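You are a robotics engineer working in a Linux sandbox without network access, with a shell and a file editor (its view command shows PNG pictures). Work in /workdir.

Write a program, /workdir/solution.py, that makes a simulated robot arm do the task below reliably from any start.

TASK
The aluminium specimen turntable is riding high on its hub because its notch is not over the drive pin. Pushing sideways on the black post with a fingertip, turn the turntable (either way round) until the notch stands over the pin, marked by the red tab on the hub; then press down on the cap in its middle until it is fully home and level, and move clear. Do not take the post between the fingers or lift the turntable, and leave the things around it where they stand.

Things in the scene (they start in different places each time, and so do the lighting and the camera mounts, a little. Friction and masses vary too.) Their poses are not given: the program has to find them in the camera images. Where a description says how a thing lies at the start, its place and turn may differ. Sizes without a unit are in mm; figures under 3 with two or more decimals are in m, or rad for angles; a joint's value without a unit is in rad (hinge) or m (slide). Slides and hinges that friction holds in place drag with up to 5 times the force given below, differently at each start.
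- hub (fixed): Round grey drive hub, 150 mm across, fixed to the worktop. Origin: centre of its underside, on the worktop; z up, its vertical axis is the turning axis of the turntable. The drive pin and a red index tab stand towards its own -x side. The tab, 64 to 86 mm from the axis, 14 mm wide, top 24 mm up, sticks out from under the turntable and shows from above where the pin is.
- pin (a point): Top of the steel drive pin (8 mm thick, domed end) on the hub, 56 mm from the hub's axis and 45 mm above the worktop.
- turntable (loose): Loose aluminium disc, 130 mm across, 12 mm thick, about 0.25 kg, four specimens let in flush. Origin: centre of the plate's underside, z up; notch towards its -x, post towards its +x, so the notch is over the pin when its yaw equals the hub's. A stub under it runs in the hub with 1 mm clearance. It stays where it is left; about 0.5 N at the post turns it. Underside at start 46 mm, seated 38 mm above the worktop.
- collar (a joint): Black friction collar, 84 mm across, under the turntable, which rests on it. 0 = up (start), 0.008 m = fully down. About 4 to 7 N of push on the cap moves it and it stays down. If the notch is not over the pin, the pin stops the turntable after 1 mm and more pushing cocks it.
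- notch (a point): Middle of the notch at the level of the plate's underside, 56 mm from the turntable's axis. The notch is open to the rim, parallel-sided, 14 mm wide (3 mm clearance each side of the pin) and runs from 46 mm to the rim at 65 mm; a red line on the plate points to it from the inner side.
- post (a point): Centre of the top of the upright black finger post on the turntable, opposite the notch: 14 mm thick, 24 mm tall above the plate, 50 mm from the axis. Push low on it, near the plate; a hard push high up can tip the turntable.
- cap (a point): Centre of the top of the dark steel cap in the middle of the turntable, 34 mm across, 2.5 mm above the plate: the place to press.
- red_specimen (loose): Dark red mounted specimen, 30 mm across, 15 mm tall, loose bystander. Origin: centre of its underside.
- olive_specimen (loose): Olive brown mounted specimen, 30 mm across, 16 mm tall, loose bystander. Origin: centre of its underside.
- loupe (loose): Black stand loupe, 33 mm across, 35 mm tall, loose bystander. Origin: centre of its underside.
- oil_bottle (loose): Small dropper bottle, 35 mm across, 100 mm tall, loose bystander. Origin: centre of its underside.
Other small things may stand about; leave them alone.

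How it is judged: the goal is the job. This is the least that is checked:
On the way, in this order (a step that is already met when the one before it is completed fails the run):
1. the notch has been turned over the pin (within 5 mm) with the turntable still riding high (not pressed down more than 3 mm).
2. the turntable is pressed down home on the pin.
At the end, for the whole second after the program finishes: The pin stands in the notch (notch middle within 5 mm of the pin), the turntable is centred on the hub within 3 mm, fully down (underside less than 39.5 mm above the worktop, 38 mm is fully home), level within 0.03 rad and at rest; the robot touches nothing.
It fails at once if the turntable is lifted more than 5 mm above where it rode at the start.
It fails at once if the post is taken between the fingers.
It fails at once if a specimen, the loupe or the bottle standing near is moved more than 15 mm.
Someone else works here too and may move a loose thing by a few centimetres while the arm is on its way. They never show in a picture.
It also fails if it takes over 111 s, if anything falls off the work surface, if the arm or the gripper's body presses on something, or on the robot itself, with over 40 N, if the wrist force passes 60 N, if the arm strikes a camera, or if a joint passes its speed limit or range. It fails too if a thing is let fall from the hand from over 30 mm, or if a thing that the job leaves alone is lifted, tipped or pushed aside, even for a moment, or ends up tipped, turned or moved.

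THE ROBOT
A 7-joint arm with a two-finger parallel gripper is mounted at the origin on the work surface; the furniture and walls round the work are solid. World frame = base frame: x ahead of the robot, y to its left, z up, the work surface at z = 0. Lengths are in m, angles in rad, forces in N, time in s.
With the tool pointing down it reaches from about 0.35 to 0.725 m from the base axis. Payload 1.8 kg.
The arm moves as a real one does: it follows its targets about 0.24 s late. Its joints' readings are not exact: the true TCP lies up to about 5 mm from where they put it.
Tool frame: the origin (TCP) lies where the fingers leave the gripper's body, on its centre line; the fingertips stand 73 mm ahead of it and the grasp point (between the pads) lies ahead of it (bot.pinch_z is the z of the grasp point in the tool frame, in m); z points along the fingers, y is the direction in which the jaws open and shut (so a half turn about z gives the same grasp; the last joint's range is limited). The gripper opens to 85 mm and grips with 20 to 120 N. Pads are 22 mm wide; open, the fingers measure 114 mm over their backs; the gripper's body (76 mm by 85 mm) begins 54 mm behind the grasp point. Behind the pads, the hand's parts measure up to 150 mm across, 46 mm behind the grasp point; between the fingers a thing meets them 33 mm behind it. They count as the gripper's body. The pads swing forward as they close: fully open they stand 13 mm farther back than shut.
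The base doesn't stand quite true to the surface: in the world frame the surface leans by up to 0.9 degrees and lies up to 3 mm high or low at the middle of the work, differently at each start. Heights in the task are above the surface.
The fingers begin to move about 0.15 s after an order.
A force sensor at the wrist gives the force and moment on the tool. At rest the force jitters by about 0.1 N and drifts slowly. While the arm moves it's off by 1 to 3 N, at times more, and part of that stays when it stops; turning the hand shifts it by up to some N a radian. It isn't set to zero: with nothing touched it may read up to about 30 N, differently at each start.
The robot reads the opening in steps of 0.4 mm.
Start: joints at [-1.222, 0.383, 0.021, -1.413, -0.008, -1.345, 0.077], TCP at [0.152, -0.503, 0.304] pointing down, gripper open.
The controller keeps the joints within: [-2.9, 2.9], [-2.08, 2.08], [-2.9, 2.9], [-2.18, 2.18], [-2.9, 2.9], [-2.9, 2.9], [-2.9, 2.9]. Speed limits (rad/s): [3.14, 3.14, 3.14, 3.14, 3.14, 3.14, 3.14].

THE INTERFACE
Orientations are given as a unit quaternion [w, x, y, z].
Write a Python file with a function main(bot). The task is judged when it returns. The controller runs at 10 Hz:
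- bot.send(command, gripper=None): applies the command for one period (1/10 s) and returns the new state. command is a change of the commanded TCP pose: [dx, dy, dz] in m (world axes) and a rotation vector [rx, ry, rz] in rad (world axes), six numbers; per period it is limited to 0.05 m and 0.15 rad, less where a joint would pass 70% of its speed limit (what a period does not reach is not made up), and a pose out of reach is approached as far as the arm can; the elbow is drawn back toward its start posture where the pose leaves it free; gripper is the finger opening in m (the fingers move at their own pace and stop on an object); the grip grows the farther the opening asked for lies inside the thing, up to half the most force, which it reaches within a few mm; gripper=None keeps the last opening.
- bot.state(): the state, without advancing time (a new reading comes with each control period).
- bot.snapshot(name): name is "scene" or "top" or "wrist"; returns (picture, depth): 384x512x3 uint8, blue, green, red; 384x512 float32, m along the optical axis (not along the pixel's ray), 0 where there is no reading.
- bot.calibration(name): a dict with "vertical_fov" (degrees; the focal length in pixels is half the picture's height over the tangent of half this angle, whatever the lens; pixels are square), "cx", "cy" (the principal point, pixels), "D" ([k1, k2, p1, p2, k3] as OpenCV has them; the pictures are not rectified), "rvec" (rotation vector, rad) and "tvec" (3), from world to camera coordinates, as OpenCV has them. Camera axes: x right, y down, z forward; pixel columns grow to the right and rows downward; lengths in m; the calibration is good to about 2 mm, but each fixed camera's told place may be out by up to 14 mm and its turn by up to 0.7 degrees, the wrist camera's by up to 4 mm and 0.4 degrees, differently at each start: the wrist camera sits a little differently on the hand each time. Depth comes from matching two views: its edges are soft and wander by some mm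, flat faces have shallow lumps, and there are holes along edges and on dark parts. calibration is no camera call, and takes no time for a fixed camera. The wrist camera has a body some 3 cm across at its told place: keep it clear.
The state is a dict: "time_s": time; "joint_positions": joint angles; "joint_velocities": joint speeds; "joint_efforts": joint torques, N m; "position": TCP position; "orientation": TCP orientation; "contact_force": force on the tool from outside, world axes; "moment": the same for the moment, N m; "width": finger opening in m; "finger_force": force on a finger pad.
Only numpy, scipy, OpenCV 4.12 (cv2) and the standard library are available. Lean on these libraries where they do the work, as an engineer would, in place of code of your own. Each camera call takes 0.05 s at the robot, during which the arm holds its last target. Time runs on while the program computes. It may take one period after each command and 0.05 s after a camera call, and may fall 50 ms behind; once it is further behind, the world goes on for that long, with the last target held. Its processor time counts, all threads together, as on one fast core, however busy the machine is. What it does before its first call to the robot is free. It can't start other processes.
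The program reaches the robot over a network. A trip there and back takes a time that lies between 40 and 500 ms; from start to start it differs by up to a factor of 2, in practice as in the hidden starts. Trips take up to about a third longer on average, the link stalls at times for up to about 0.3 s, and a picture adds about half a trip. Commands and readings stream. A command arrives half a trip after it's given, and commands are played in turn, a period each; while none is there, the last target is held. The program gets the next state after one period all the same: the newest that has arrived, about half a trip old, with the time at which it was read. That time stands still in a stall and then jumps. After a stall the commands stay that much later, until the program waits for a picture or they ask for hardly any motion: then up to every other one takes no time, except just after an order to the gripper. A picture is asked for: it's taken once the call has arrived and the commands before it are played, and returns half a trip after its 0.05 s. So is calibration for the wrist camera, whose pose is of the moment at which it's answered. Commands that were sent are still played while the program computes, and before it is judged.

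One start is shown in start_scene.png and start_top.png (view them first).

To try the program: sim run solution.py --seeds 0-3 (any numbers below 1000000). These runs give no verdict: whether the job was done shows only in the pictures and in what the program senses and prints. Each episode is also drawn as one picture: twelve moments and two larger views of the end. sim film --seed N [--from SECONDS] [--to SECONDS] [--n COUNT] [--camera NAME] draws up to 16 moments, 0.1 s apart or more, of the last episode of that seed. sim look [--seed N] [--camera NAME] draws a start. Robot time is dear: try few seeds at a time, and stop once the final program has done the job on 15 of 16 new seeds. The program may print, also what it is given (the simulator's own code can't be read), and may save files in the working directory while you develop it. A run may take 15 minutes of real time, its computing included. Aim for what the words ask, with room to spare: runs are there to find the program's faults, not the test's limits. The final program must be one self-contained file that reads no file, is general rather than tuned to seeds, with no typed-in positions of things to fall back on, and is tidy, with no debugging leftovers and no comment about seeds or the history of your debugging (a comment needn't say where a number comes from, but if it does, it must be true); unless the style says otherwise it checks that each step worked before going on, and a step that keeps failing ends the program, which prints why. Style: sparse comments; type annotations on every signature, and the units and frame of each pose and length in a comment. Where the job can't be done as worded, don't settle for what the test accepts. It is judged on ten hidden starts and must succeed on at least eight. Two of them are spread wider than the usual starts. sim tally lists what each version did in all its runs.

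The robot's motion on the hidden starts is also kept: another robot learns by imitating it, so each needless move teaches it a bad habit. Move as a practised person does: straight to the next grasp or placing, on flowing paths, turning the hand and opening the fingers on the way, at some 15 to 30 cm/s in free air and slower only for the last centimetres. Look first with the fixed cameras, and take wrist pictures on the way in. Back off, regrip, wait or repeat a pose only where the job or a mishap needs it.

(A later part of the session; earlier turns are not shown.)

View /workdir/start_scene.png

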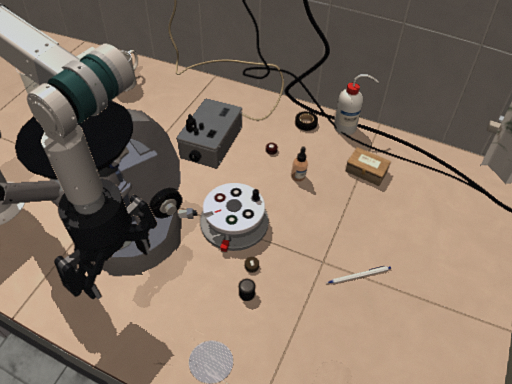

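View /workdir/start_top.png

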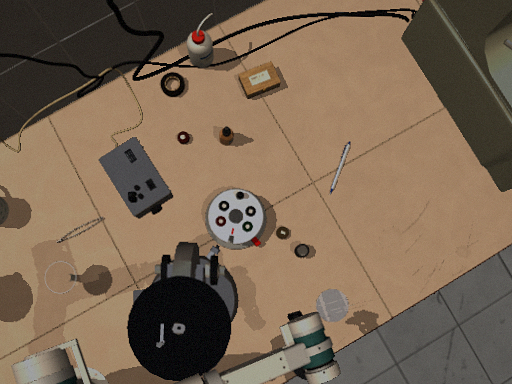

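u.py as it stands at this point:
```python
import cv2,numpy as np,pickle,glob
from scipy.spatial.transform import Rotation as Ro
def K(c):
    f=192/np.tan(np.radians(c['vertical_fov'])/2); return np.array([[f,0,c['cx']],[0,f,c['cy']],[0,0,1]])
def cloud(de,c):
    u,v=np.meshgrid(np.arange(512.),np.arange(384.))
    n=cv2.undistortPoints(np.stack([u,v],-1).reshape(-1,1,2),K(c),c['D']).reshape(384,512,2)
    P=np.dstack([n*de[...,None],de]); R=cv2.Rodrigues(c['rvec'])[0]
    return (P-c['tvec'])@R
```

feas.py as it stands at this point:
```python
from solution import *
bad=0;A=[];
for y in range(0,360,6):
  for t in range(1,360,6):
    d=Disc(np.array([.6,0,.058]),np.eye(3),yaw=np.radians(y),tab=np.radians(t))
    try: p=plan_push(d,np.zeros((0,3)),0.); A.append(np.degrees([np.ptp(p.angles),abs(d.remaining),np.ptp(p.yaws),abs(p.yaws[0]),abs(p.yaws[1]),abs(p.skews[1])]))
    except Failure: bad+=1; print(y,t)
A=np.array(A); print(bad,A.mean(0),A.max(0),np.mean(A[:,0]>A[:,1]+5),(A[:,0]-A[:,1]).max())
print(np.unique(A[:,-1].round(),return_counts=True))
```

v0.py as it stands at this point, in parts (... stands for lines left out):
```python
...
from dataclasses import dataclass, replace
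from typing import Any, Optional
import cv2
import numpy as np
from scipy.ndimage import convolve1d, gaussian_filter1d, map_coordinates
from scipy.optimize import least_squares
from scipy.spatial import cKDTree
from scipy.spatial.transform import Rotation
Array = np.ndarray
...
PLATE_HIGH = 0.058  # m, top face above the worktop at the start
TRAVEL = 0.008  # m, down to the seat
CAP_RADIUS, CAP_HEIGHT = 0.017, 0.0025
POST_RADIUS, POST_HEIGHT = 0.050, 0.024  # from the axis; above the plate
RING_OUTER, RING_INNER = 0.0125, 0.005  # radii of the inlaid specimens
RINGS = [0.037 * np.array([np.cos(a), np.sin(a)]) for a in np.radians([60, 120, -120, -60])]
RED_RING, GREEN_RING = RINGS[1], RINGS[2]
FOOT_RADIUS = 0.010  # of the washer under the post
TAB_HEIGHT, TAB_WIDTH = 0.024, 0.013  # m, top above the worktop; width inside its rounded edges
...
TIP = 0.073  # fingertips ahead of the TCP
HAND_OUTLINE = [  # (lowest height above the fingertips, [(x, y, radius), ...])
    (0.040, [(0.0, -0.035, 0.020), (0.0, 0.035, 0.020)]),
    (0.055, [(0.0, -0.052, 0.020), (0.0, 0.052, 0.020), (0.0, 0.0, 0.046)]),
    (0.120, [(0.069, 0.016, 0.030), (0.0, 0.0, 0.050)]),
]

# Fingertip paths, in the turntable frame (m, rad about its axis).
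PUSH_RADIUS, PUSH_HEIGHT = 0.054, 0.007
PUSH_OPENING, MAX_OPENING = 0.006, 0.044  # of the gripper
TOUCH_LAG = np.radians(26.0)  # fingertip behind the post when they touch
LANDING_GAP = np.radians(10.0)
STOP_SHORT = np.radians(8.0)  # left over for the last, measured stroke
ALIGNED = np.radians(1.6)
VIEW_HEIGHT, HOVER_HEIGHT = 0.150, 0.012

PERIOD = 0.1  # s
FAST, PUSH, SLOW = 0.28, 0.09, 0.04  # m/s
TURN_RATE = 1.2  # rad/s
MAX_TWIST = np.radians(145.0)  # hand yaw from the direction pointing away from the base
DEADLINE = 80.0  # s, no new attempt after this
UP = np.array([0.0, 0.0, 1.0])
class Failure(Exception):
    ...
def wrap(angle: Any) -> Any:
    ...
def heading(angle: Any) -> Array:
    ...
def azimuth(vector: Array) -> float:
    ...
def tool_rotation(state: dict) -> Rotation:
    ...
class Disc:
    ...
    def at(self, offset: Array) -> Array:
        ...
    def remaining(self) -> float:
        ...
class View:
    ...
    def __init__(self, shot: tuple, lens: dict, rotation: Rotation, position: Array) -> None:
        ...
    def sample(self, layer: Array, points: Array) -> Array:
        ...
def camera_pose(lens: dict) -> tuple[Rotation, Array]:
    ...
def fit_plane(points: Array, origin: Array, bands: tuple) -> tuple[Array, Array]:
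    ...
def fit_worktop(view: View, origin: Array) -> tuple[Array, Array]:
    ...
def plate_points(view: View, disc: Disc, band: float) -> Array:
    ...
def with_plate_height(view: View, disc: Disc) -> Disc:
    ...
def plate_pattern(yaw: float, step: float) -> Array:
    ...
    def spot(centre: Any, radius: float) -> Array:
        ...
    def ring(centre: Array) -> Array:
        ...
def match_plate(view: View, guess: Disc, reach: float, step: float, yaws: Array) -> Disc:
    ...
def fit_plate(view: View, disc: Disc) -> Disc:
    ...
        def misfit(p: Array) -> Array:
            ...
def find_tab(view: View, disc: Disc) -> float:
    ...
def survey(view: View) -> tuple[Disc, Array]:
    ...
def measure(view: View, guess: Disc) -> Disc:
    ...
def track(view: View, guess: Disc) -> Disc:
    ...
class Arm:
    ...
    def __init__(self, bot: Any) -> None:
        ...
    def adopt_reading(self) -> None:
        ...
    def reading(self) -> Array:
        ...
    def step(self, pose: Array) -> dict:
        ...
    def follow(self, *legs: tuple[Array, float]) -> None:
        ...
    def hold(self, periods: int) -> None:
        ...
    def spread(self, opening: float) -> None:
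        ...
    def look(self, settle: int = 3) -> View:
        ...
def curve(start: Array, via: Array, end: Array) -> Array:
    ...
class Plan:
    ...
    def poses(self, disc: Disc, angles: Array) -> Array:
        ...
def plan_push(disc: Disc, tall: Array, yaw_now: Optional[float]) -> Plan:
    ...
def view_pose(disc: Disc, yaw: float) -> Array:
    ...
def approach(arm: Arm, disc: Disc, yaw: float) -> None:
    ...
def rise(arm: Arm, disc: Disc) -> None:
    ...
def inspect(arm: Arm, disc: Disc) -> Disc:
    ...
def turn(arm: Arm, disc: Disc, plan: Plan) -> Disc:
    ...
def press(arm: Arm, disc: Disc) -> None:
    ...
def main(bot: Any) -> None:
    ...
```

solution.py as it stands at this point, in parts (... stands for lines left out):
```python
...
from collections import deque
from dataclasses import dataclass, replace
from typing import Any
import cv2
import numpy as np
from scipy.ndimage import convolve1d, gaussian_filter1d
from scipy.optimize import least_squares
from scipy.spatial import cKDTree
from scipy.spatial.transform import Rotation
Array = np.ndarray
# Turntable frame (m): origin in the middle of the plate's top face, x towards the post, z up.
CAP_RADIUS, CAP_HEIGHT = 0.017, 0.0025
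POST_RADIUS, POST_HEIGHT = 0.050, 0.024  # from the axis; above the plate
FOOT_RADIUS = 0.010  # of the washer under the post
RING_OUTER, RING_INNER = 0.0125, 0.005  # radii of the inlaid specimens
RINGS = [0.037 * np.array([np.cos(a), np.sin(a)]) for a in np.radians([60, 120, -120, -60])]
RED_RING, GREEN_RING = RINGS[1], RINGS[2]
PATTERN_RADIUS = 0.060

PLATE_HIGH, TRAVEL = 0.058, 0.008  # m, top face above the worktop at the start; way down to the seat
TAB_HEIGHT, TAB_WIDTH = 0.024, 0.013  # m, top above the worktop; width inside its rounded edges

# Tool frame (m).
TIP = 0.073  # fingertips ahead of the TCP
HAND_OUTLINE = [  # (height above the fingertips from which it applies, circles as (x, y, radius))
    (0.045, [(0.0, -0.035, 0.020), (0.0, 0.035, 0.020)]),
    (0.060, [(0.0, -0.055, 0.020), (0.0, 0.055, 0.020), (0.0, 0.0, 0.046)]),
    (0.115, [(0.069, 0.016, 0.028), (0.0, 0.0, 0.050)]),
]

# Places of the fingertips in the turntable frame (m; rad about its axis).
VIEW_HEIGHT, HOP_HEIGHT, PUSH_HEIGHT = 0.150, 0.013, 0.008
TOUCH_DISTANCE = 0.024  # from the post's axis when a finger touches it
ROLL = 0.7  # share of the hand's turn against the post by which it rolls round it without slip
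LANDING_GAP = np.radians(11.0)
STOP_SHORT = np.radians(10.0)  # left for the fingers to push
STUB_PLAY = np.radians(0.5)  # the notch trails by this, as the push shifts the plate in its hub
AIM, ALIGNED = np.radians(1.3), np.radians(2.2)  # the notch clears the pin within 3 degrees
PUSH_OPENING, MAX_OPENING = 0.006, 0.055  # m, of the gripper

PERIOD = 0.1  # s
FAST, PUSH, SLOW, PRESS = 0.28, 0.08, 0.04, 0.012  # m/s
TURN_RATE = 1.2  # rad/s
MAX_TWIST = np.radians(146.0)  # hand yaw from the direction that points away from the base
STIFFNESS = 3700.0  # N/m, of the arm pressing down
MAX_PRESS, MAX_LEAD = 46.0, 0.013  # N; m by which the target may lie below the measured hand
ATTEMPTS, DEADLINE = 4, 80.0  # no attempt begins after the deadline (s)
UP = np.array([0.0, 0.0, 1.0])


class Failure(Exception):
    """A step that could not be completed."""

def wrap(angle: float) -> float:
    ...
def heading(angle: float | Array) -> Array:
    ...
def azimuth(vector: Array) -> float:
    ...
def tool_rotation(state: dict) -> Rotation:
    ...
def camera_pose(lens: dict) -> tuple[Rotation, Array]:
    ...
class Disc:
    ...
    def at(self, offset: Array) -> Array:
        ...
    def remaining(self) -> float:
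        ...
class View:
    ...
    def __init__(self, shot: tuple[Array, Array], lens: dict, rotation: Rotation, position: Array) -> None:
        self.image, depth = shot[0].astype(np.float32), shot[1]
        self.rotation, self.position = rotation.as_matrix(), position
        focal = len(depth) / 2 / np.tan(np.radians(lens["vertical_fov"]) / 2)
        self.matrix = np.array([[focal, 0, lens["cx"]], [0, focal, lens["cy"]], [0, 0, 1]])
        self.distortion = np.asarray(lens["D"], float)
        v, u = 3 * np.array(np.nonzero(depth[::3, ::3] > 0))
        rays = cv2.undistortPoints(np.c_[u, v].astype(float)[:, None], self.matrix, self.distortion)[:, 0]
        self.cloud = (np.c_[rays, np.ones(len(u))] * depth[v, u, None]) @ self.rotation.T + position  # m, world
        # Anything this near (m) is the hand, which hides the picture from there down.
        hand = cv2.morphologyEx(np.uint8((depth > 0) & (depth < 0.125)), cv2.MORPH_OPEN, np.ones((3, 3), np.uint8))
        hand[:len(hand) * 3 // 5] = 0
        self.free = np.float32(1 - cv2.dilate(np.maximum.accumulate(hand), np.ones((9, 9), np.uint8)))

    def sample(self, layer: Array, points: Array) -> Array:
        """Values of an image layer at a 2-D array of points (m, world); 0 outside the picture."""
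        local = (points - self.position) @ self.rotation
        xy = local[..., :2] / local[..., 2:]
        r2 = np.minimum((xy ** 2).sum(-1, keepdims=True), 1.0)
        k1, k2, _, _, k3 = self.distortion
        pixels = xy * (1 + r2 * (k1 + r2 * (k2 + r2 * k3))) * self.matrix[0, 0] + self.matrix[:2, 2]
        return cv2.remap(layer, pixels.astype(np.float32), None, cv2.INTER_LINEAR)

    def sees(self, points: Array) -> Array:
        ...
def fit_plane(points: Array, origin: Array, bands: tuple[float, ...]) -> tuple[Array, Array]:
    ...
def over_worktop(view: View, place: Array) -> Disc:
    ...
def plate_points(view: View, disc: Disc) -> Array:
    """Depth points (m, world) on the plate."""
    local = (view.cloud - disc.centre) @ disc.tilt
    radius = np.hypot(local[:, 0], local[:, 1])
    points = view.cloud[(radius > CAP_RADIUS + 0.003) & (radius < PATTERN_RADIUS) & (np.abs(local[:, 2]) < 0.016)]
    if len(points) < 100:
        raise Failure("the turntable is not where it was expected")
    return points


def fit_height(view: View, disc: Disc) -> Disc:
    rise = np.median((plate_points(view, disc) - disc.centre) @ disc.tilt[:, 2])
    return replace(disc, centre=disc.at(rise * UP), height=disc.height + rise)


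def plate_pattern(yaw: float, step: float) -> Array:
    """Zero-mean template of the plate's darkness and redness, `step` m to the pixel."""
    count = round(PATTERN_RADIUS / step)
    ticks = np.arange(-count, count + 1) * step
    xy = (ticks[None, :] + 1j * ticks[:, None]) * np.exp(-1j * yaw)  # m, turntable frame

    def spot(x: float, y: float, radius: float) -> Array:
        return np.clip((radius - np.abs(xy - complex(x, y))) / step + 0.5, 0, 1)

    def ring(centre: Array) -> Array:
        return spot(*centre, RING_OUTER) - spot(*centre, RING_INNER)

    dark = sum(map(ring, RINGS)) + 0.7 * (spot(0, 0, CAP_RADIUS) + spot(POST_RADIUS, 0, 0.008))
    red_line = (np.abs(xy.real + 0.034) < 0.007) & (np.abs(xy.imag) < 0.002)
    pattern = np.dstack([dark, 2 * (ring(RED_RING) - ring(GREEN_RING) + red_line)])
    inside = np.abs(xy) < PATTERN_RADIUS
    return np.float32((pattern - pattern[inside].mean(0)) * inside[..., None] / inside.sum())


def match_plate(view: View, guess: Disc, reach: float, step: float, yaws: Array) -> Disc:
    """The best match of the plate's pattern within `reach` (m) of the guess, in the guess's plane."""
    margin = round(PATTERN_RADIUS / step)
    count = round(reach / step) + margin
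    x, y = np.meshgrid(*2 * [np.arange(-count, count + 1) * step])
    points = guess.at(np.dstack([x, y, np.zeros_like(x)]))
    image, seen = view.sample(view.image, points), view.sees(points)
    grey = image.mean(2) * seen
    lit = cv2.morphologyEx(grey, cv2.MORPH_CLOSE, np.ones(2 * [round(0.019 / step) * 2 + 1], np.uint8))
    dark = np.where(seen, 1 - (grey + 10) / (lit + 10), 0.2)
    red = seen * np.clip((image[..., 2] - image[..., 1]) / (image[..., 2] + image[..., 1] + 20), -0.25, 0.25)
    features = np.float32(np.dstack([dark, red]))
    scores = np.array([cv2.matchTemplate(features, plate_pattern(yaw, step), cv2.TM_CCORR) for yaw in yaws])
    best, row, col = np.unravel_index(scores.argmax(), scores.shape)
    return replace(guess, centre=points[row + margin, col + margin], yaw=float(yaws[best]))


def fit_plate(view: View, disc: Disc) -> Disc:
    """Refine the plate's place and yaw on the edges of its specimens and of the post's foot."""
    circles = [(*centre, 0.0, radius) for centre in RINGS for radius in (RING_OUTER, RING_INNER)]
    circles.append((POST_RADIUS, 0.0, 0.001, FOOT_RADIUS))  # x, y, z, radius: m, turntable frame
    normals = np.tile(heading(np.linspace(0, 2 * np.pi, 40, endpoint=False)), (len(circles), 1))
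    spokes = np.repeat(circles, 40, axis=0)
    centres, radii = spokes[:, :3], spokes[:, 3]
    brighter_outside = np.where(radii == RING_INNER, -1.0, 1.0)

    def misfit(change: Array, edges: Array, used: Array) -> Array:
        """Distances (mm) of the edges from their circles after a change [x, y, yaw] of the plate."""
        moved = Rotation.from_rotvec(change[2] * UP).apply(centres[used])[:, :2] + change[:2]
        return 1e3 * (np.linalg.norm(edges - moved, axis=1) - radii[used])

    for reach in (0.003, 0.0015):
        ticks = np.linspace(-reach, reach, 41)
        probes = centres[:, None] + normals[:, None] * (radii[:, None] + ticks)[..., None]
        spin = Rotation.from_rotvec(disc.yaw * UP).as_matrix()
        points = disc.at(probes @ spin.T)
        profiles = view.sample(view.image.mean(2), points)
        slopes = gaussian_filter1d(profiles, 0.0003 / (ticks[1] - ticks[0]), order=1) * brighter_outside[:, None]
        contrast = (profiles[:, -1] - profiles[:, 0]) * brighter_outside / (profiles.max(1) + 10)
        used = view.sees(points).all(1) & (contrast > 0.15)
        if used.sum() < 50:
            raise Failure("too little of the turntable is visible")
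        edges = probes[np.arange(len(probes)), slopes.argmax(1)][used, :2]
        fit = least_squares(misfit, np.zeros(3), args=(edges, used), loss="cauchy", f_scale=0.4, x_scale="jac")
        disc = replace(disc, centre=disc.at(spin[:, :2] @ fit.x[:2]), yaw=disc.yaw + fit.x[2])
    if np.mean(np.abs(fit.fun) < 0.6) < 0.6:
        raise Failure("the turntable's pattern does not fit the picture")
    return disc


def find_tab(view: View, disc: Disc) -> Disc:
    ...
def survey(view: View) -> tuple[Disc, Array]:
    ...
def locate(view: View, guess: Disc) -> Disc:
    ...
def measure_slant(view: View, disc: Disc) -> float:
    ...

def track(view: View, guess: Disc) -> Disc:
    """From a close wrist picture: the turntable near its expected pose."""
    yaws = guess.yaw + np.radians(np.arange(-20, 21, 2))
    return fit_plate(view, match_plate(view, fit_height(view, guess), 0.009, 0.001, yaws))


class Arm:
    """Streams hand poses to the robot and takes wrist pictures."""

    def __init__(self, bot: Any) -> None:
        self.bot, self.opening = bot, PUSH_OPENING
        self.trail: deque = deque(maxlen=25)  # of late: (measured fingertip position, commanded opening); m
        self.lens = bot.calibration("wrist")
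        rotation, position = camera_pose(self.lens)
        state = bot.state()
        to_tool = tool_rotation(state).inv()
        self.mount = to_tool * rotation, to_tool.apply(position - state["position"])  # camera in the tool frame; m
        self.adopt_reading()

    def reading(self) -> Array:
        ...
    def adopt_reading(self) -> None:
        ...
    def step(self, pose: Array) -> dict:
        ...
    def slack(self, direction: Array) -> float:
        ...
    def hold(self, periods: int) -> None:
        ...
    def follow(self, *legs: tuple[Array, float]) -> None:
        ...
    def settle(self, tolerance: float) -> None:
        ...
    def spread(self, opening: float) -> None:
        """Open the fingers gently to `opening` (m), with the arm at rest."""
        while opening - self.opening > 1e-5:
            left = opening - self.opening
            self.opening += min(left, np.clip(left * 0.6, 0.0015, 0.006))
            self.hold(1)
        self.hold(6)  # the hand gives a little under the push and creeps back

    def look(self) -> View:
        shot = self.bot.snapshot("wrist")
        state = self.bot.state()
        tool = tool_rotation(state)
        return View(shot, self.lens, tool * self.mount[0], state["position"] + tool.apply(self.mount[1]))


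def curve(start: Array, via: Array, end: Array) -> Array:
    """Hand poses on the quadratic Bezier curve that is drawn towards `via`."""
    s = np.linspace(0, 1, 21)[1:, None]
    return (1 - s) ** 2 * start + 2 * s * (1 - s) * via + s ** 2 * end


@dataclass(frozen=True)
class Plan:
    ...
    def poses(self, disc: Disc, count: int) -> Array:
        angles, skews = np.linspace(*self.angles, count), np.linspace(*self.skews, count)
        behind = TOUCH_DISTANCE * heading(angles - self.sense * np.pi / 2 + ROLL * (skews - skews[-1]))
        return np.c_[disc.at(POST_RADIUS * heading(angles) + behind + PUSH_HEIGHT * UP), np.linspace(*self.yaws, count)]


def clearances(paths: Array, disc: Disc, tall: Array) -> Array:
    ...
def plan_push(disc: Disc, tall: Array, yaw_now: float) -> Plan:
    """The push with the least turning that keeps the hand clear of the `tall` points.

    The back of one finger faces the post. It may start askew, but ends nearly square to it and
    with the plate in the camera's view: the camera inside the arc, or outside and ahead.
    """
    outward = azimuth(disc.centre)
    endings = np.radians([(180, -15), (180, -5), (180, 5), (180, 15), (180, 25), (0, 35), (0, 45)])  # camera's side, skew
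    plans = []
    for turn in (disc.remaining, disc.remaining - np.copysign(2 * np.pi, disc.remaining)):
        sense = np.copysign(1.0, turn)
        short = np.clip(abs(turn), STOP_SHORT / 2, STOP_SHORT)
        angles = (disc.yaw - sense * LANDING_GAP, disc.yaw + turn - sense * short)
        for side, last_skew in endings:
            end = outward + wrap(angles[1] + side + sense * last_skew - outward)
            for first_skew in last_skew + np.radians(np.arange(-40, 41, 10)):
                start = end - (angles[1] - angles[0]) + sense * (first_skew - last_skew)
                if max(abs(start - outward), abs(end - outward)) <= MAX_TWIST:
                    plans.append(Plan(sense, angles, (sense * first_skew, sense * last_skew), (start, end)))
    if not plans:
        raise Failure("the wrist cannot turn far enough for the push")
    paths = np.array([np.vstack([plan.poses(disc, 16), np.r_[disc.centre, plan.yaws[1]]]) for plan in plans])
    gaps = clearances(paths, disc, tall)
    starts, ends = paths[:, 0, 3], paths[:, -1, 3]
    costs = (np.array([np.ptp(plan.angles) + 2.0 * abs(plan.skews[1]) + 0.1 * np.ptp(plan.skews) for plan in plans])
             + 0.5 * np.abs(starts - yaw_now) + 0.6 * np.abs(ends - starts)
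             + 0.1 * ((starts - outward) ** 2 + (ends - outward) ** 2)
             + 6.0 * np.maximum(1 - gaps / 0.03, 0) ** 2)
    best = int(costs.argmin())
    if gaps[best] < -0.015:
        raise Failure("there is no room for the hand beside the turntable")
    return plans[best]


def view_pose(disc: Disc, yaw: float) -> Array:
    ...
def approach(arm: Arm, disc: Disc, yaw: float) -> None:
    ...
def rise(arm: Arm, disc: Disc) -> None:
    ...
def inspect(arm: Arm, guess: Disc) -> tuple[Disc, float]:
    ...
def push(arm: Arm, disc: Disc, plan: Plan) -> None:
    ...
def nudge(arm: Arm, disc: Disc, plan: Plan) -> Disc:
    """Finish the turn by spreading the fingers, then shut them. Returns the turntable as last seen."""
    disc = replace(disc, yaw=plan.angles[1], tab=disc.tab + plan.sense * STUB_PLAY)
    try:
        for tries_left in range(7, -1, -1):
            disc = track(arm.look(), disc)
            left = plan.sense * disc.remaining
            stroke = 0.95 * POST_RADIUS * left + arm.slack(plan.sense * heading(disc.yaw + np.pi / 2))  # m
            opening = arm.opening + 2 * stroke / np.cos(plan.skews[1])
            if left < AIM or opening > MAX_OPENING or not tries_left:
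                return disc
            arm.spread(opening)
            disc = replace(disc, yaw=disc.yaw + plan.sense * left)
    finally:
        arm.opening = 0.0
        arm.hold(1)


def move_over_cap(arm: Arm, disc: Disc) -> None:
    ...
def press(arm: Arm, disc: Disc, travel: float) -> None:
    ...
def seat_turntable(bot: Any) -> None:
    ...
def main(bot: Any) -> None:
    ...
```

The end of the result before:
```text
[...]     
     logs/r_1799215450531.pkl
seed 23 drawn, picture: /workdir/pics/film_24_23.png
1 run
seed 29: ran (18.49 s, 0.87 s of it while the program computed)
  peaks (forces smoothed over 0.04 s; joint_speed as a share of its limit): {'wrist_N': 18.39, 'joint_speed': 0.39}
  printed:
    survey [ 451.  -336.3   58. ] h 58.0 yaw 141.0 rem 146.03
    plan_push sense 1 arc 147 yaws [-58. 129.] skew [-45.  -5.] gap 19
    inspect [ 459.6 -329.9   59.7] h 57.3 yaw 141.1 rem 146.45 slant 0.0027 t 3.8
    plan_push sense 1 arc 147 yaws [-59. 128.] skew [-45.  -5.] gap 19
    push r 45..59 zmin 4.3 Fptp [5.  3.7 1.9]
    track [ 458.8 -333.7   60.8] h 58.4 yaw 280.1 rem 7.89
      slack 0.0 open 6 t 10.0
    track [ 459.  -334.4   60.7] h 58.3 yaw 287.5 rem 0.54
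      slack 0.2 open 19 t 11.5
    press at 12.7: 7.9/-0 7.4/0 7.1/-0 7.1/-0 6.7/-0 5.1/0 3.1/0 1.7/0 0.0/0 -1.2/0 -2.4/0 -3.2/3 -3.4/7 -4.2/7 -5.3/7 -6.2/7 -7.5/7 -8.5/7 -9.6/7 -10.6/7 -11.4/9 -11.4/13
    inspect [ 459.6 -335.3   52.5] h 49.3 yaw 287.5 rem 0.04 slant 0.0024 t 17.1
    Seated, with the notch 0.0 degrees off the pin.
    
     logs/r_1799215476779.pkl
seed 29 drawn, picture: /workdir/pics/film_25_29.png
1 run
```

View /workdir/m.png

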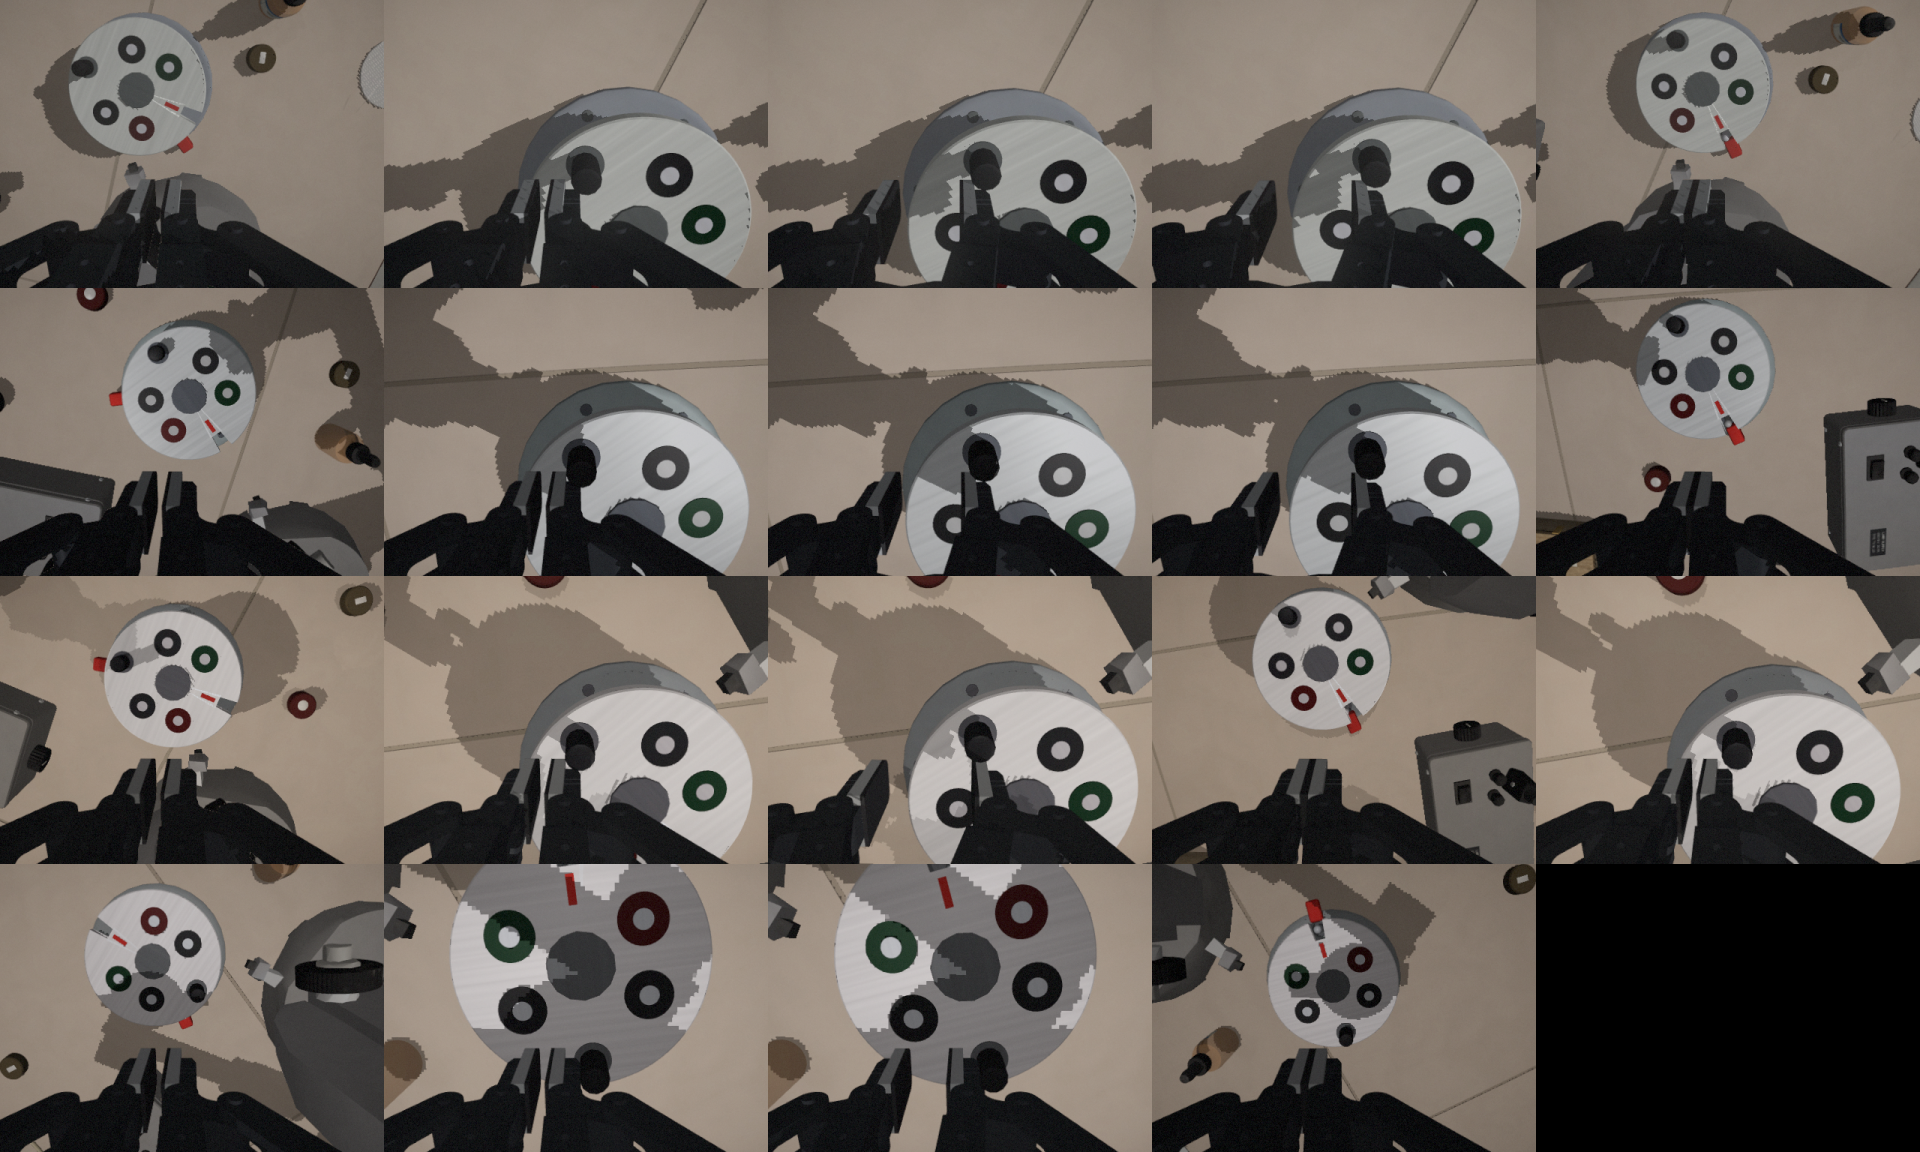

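```bash
cd /workdir; cp solution.py v1.py; python3 - <<'E'
s=open('solution.py').read()
def rep(a,b):
    global s
    assert s.count(a)==1,a
    s=s.replace(a,b)
rep("PATTERN_RADIUS = 0.060\n","RIM_RADIUS = 0.064  # of the top face\n")
rep("(radius < PATTERN_RADIUS)","(radius < RIM_RADIUS - 0.004)")
a=s.index("        # Anything this near"); b=s.index("    def sample")
s=s[:a]+'''        # Anything this near (m) is the hand; its depth has holes.
        hand = cv2.morphologyEx(np.uint8((depth > 0) & (depth < 0.135)), cv2.MORPH_OPEN, np.ones((3, 3), np.uint8))
        hand = cv2.morphologyEx(hand, cv2.MORPH_CLOSE, np.ones((19, 19), np.uint8))
        self.free = np.float32(1 - cv2.dilate(hand, np.ones((11, 11), np.uint8)))

'''+s[b:]
a=s.index("def plate_pattern"); b=s.index("    scores = np.array")
s=s[:a]+'''def edges_and_colour(brightness: Array, redness: Array) -> Array:
    """Three layers for matching: the slopes of the log brightness, and the redness."""
    slopes = np.dstack(np.gradient(cv2.GaussianBlur(np.float32(brightness), (0, 0), 1.0)))
    steepness = np.linalg.norm(slopes, axis=2, keepdims=True)
    return np.float32(np.dstack([slopes / (steepness + 0.15), redness]))


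def plate_pattern(yaw: float, step: float) -> Array:
    """Template of the plate, `step` m to the pixel."""
    count = round(RIM_RADIUS / step) + 2
    ticks = np.arange(-count, count + 1) * step
    xy = (ticks[None, :] + 1j * ticks[:, None]) * np.exp(-1j * yaw)  # m, turntable frame

    def spot(x: float, y: float, radius: float) -> Array:
        return np.clip((radius - np.abs(xy - complex(x, y))) / step + 0.5, 0, 1)

    def ring(centre: Array) -> Array:
        return spot(*centre, RING_OUTER) - spot(*centre, RING_INNER)

    dark = sum(map(ring, RINGS)) + spot(0, 0, CAP_RADIUS) + spot(POST_RADIUS, 0, FOOT_RADIUS)
    return edges_and_colour(0.3 * spot(0, 0, RIM_RADIUS) - dark, ring(RED_RING) - ring(GREEN_RING))


def match_plate(view: View, guess: Disc, reach: float, step: float, yaws: Array) -> Disc:
    """The best match of the plate's pattern within `reach` (m) of the guess, in the guess's plane."""
    margin = round(RIM_RADIUS / step) + 2
    count = round(reach / step) + margin
    x, y = np.meshgrid(*2 * [np.arange(-count, count + 1) * step])
    points = guess.at(np.dstack([x, y, np.zeros_like(x)]))
    image = view.sample(view.image, points)
    redness = np.clip((image[..., 2] - image[..., 1]) / (image[..., 2] + image[..., 1] + 20), -0.25, 0.25)
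    seen = cv2.erode(np.uint8(view.sees(points)), np.ones((3, 3), np.uint8))
    features = edges_and_colour(np.log(image.mean(2) + 10), redness) * seen[..., None]
'''+s[b:]
a=s.index("def fit_plate"); b=s.index("    def misfit")
s=s[:a]+'''def fit_plate(view: View, disc: Disc) -> Disc:
    """Refine the plate's place and yaw on the edges of its rim, its specimens and the post's foot."""
    circles = [(*centre, 0.0, radius) for centre in RINGS for radius in (RING_OUTER, RING_INNER)]
    circles += [(POST_RADIUS, 0.0, 0.001, FOOT_RADIUS), (0.0, 0.0, 0.0, RIM_RADIUS)]  # x, y, z, radius: m, turntable frame
    counts = [120 if circle[3] == RIM_RADIUS else 40 for circle in circles]
    normals = np.vstack([heading(np.linspace(0, 2 * np.pi, count, endpoint=False)) for count in counts])
    spokes = np.repeat(circles, counts, axis=0)
    centres, radii = spokes[:, :3], spokes[:, 3]
    brighter_outside = np.where(np.isin(radii, (RING_INNER, RIM_RADIUS)), -1.0, 1.0)

'''+s[b:]
open('solution.py','w').write(s)
E
cat > reg.py <<'E'
import solution as S, v1, pickle, glob, time, sys, numpy as np
from dataclasses import replace
np.set_printoptions(precision=1,suppress=True,linewidth=200,legacy='1.25')
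ls=S.least_squares; info=[0]
def spy(*a,**k):
    r=ls(*a,**k); info[0]='(%d %.2f)'%(len(r.fun),np.mean(abs(r.fun)<.6)); return r
S.least_squares=spy
rng=np.random.default_rng(0)
def view(M,L,sh):
    lens,st=L['cal']['wrist']; r,p=M.camera_pose(lens); tt=M.tool_rotation(st).inv(); T=M.tool_rotation(sh[2])
    return M.View(sh[1],lens,T*tt*r,sh[2]['position']+T.apply(tt.apply(p-st['position'])))
for f in sorted(glob.glob('logs/*'))[int(sys.argv[1]):]:
    L=pickle.load(open(f,'rb'))
    if len(L['shots'])<2: continue
    lens=L['cal']['top'][0]; t=time.process_time(); d,_=S.survey(S.View(L['shots'][0][1],lens,*S.camera_pose(lens))); t=time.process_time()-t
    out=[f[-10:-4],'top %.0f (%.2fs)'%(np.degrees(d.yaw)%360,t)]
    for sh in L['shots'][1:9]:
        v=view(S,L,sh); vo=view(v1,L,sh)
        try:
            if sh[2]['position'][2]>.2:
                d=S.locate(v,d); out.append('L %.1f/%.1f%s'%(np.degrees(d.yaw)%360,np.degrees(v1.locate(vo,d).yaw)%360,info[0])); d=S.find_tab(v,d)
            else:
                ys=[]
                for k in range(3):
                    g=replace(d,yaw=d.tab+np.pi+np.radians(rng.uniform(-4,4)),centre=d.centre+np.r_[rng.uniform(-.002,.002,2),0]); ys.append(np.degrees(S.track(v,g).yaw)%360)
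                try: o='%.1f'%(np.degrees(v1.track(vo,g).yaw)%360)
                except v1.Failure: o='X'
                out.append('T %.1f%s/%s%s'%(ys[0],'!!%s'%np.array(ys) if np.ptp(ys)>.2 else '',o,info[0]))
        except S.Failure as e: out.append('FAIL '+str(e)+info[0])
    print('  '.join(out))
E
python3 reg.py 0
```

```text
296677  top 132 (0.22s)  L 133.9/133.9(459 0.91)  T 169.1/169.1(396 0.98)  T 180.4/180.4(304 0.89)  L 180.4/180.4(455 0.92)
297444  top 24 (0.21s)  L 23.5/23.5(409 0.94)  T 150.4/150.3(350 0.94)  T 165.1/165.1(244 0.82)  L 165.1/165.1(406 0.94)
463458  top 24 (0.21s)  L 23.6/23.5(409 0.94)  T 149.6/149.6(348 0.92)  T 162.0/162.0(350 0.94)  T 161.9/161.9(268 0.87)  L 162.0/162.0(408 0.95)
467699  top 351 (0.20s)  L 351.6/351.6(457 0.95)  T 242.8/243.0(235 0.89)  T 234.8/234.8(250 0.88)  T 233.1/233.1(253 0.92)  T 233.0/233.0(321 0.90)  L 233.2/233.2(431 0.94)
673255  top 177 (0.22s)  L 179.3/179.3(415 0.96)  T 35.9/35.9(379 0.93)  T 31.0/31.0(371 0.94)  T 29.3/29.3(369 0.93)  L 29.4/29.4(430 0.96)
673698  top 24 (0.22s)  L 26.1/26.0(434 1.00)  T 277.9/278.1(158 0.77)  T 273.4/273.5(151 0.78)  T 269.0/268.9(171 0.78)  L 269.1/269.1(431 0.96)
676872  top 354 (0.23s)  L 357.3/357.3(403 0.94)  T 200.0/200.0(359 0.99)  T 199.9/199.9(361 0.99)  T 202.6/202.6(359 0.99)  T 204.4/204.4(357 0.99)  L 204.8/204.8(421 0.94)
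801888  top 324 (0.21s)  L 323.6/323.6(438 0.88)  T 104.8/104.8(374 0.99)  T 126.1/126.1(365 0.98)  L 126.3/126.3(442 0.89)  T 122.4/122.4(358 0.94)  L 122.3/122.3(435 0.88)  T 121.5/121.5(361 0.92)  L 121.0/121.0(433 0.87)
834409  top 123 (0.22s)  L 124.7/124.7(456 0.92)  T 203.1/203.1(361 0.98)  T 214.5/214.5(361 0.99)  L 214.7/214.7(451 0.88)
878348  top 21 (0.22s)  L 21.0/21.0(441 0.90)  T 359.1/359.2(142 0.82)  L 359.5/359.5(442 0.93)  T 358.8/358.9(151 0.82)  L 359.0/359.0(441 0.95)  T 358.3/358.3(149 0.83)  T 335.1/335.0(215 0.88)  L 334.8/334.8(438 0.94)
914205  top 168 (0.23s)  L 169.0/169.0(458 0.93)  T 168.3/168.3(355 0.92)  L 168.3/168.3(454 0.94)  T 168.3/168.3(343 0.92)  L 168.3/168.3(453 0.92)  T 168.2/168.2(356 0.92)  L 168.2/168.2(455 0.92)  T 168.2/168.2(354 0.92)
052190  top 21 (0.22s)  L 20.9/20.9(436 0.92)  T 2.5/2.5(139 0.83)  T 352.4/352.4(147 0.82)  T 347.9/347.9(156 0.87)  L 347.7/347.6(439 0.94)  T 347.6/347.6(86 0.79)  L 347.6/347.6(435 0.94)  T 347.8/347.8(75 0.95)
085458  top 168 (0.21s)  L 169.0/169.0(456 0.94)  T 168.7/168.7(348 0.92)  T 167.0/167.0(332 0.92)  T 157.8/157.8(343 0.92)  L 157.9/157.9(461 0.92)  T 157.9/157.9(374 0.98)  T 157.8/157.8(370 0.96)  T 157.9/157.9(369 0.98)
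214621  top 324 (0.22s)  L 323.8/323.8(441 0.89)  T 102.6/102.6(376 0.99)  T 111.0/111.0(362 0.98)  T 114.3/114.3(361 0.98)  L 114.6/114.6(434 0.88)
245322  top 21 (0.22s)  L 20.9/20.9(413 0.91)  T 1.7/1.7(377 0.99)  T 353.3/353.3(376 0.98)  T 350.4/350.4(378 0.97)  L 350.6/350.6(429 0.92)
278721  top 168 (0.21s)  L 169.1/169.1(431 0.96)  T 343.2/343.2(365 0.96)  T 330.9/330.9(355 0.98)  T 330.3/330.3(355 0.97)  L 330.2/330.2(417 0.91)
311635  top 168 (0.22s)  L 169.0/169.0(460 0.93)  T 168.6/168.6(375 0.95)  T 165.5/165.5(378 0.93)  T 157.8/157.8(380 0.93)  L 157.9/157.9(466 0.92)  T 157.7/157.7(364 0.99)  T 158.8/158.8(364 0.99)  T 160.3/160.3(369 0.99)
378698  top 21 (0.22s)  L 21.0/21.0(435 0.90)  T 2.3/2.4(218 0.89)  T 354.5/354.6(240 0.85)  T 352.0/352.0(242 0.88)  L 352.0/352.0(452 0.91)
405893  top 351 (0.21s)  L 351.7/351.7(461 0.94)  T 243.7/243.7(250 0.91)  T 234.8/234.8(271 0.89)  T 233.1/233.2(267 0.91)  L 233.7/233.7(435 0.94)
450531  top 33 (0.22s)  L 35.2/35.2(473 0.95)  T 244.7/244.7(254 0.90)  T 235.7/235.7(315 0.91)  L 235.9/235.9(476 0.93)  T 235.7/235.7(252 0.92)  T 232.0/232.0(273 0.90)  T 229.5/229.5(298 0.91)  T 229.5/229.5(304 0.91)
476779  top 141 (0.22s)  L 141.1/141.1(452 0.91)  T 280.1/280.1(379 0.98)  T 287.5/287.5(381 0.98)  L 287.5/287.5(462 0.91)
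```

```bash
cd /workdir; cat > cz.py <<'E'
import solution as S, pickle, glob, numpy as np, cv2
np.set_printoptions(precision=1,suppress=True,linewidth=200,legacy='1.25')
import u
ims=[]
for f in sorted(glob.glob('logs/*'))[2:]:
    L=pickle.load(open(f,'rb'))
    if len(L['shots'])<2: continue
    F=np.array([s['contact_force'][2] for c,s in L['log']]); Z=np.array([s['position'][2]-.073 for c,s in L['log']])
    if F.max()-F[0]<8: continue
    k=np.argmax(F>F[0]+5.2); zc=Z[k-1] if Z[k-1]-Z[k]<.0004 else Z[k]
    lens,st=L['cal']['wrist']; r,p=S.camera_pose(lens); tt=S.tool_rotation(st).inv(); sh=L['shots'][1]; T=S.tool_rotation(sh[2])
    v=S.View(sh[1],lens,T*tt*r,sh[2]['position']+T.apply(tt.apply(p-st['position'])))
    l=L['cal']['top'][0]; d,_=S.survey(S.View(L['shots'][0][1],l,*S.camera_pose(l))); d=S.locate(v,d)
    de=sh[1][1]; Q=tt.apply(u.cloud(de,lens)[(de>0)&(de<.17)]-st['position'])*1e3
    pads=Q[(Q[:,2]>36)&(Q[:,2]<58)&(abs(Q[:,1])<25)&(Q[:,0]>0)]
    y0=np.mean(np.percentile(pads[:,1],[5,95])); x0=np.percentile(pads[:,0],75)
    q=Q-[x0-11,y0,0]
    kn=q[(abs(abs(q[:,1])-27)<5)&(abs(q[:,0])<5)&(q[:,2]<35)]
    arm=q[(abs(abs(q[:,1])-38)<4)&(q[:,0]>-5)&(q[:,0]<8)&(q[:,2]<35)]
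    print(f[-10:-4],'contact %.1f'%((zc-d.centre[2]-.0025)*1e3),'x %.1f y %.1f'%(x0,y0),'kn %.1f %d'%(np.median(kn[:,2]),len(kn)),'arm %.1f %d'%(np.median(arm[:,2]),len(arm)))
E
python3 cz.py
```

```text
463458 contact -2.0 x 11.1 y -1.8 kn 14.4 1151 arm 4.2 265
467699 contact -0.5 x 9.6 y 1.6 kn 15.9 1173 arm 5.2 284
673255 contact -3.4 x 12.7 y 0.8 kn 13.7 1393 arm 1.4 361
673698 contact -1.5 x 15.6 y 1.9 kn 16.6 1253 arm 1.0 1403
676872 contact 2.8 x 13.0 y 0.8 kn 18.7 1177 arm 3.2 1237
834409 contact -3.4 x 10.1 y 1.3 kn 12.8 1034 arm 10.0 163
085458 contact 0.8 x 10.0 y 2.0 kn 17.7 1162 arm 4.0 486
214621 contact -2.6 x 11.7 y -0.7 kn 14.5 1158 arm 1.6 350
245322 contact -3.5 x 12.9 y 1.3 kn 13.6 1420 arm 0.6 448
278721 contact -3.7 x 12.1 y 2.0 kn 12.7 1283 arm 4.4 281
311635 contact 0.9 x 10.0 y 2.0 kn 17.7 1162 arm 4.0 486
378698 contact -3.4 x 13.0 y 1.4 kn 13.6 1087 arm 0.4 427
405893 contact -1.7 x 9.5 y 1.2 kn 15.8 1287 arm 5.9 261
450531 contact -5.5 x 11.7 y 1.0 kn 12.0 1198 arm 8.0 181
476779 contact -2.2 x 10.2 y 1.1 kn 13.6 1073 arm 8.2 154
```

```bash
cd /workdir; python3 - <<'E'
s=open('solution.py').read()
def rep(a,b):
    global s
    assert s.count(a)==1,a
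    s=s.replace(a,b)
rep("ROLL * (skews - skews[-1]))","ROLL * skews)")
rep("share of the hand's turn against the post by which it rolls round it without slip","share of the hand's skew by which it goes round the post, so as to roll on it without slip")
rep("(180, 25), (0, 35), (0, 45)]","(180, 25), (0, 25)]")
rep("for first_skew in last_skew + np.radians(np.arange(-40, 41, 10)):","for first_skew in np.radians(np.arange(-35, 46, 10)):")
rep("2 * stroke / np.cos(plan.skews[1])","2 * stroke * np.cos(plan.skews[1])")
rep("0.95 * POST_RADIUS * left","POST_RADIUS * left")
rep("2.0 * abs","3.0 * abs")
rep("0.006, 0.055  # m, of","0.006, 0.044  # m, of")
rep("0.150, 0.013, 0.008","0.150, 0.012, 0.007")
rep("STOP_SHORT = np.radians(10.0)","STOP_SHORT = np.radians(8.0)")
rep("LANDING_GAP = np.radians(11.0)","LANDING_GAP = np.radians(10.0)")
rep('''        for tries_left in range(7, -1, -1):
''','''        for nudges in range(NUDGES + 1):
''')
rep("if left < AIM or opening > MAX_OPENING or not tries_left:","if left < (AIM if nudges < 2 else ALIGNED) or opening > MAX_OPENING or nudges == NUDGES:")
rep("ATTEMPTS, DEADLINE = 4, 80.0  # no attempt begins after the deadline (s)","ATTEMPTS, NUDGES = 4, 5\nDEADLINE = 75.0  # s, no attempt begins later")
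rep("HAND_OUTLINE = [","PAD_SIDE, PAD_MIDDLE, KNUCKLE = 0.0115, 0.0008, 0.0167  # x, y, z as a truly mounted camera's depth shows them\nHAND_OUTLINE = [")
rep('''    def look(self) -> View:
        shot = self.bot.snapshot("wrist")
        state = self.bot.state()
        tool = tool_rotation(state)
        return View(shot, self.lens, tool * self.mount[0], state["position"] + tool.apply(self.mount[1]))
''','''    def look(self) -> View:
        """A wrist picture. The first one also corrects the camera's place on the hand."""
        shot = self.bot.snapshot("wrist")
        state = self.bot.state()
        if not self.mount_corrected:
            self.mount_position -= mount_error(View(shot, self.lens, self.mount_rotation, self.mount_position))
            self.mount_corrected = True
        tool = tool_rotation(state)
        return View(shot, self.lens, tool * self.mount_rotation, state["position"] + tool.apply(self.mount_position))
''')
rep('''        self.mount = to_tool * rotation, to_tool.apply(position - state["position"])  # camera in the tool frame; m
''','''        self.mount_rotation = to_tool * rotation  # camera to tool
        self.mount_position = to_tool.apply(position - state["position"])  # m, tool frame
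        self.mount_corrected = False
''')
rep('''class Arm:
''','''def mount_error(view: View) -> Array:
    """By how much (m) a view in the tool frame misplaces the fingers, which stand at PUSH_OPENING."""
    x, y, z = view.cloud.T
    pads = (z > 0.036) & (z < 0.058) & (np.abs(y) < 0.025) & (x > 0) & (x < 0.03)
    if pads.sum() < 30:
        return np.zeros(3)
    dx, dy = np.percentile(x[pads], 75) - PAD_SIDE, np.percentile(y[pads], [5, 95]).mean() - PAD_MIDDLE
    knuckles = (np.abs(np.abs(y - dy) - 0.027) < 0.005) & (np.abs(x - dx) < 0.005) & (z < 0.035)
    dz = np.median(z[knuckles]) - KNUCKLE if knuckles.sum() > 30 else 0.0
    return np.clip([dx, dy, dz], -0.005, 0.005)


class Arm:
''')
rep("PAD_SIDE, PAD_MIDDLE, KNUCKLE = 0.0115, 0.0008, 0.0167  # x, y, z as a truly mounted camera's depth shows them","PAD_SIDE, PAD_MIDDLE, KNUCKLE = 0.0115, 0.0008, 0.0167  # nominal x, y and z of these in the wrist depth")
open('solution.py','w').write(s)
E
echo "_spy('mount_error',lambda r,v:str((r*1e3).round(1)))" >> tail.py
python3 feas.py | tail -8
```

```text
0 [93.59333333 90.         67.39611111 43.77666667 61.745      11.07222222] [225. 179. 175. 145. 146.  25.] 0.07194444444444445 87.99999999999994
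(array([ 5., 15., 25.]), array([2468,   78, 1054]))
```

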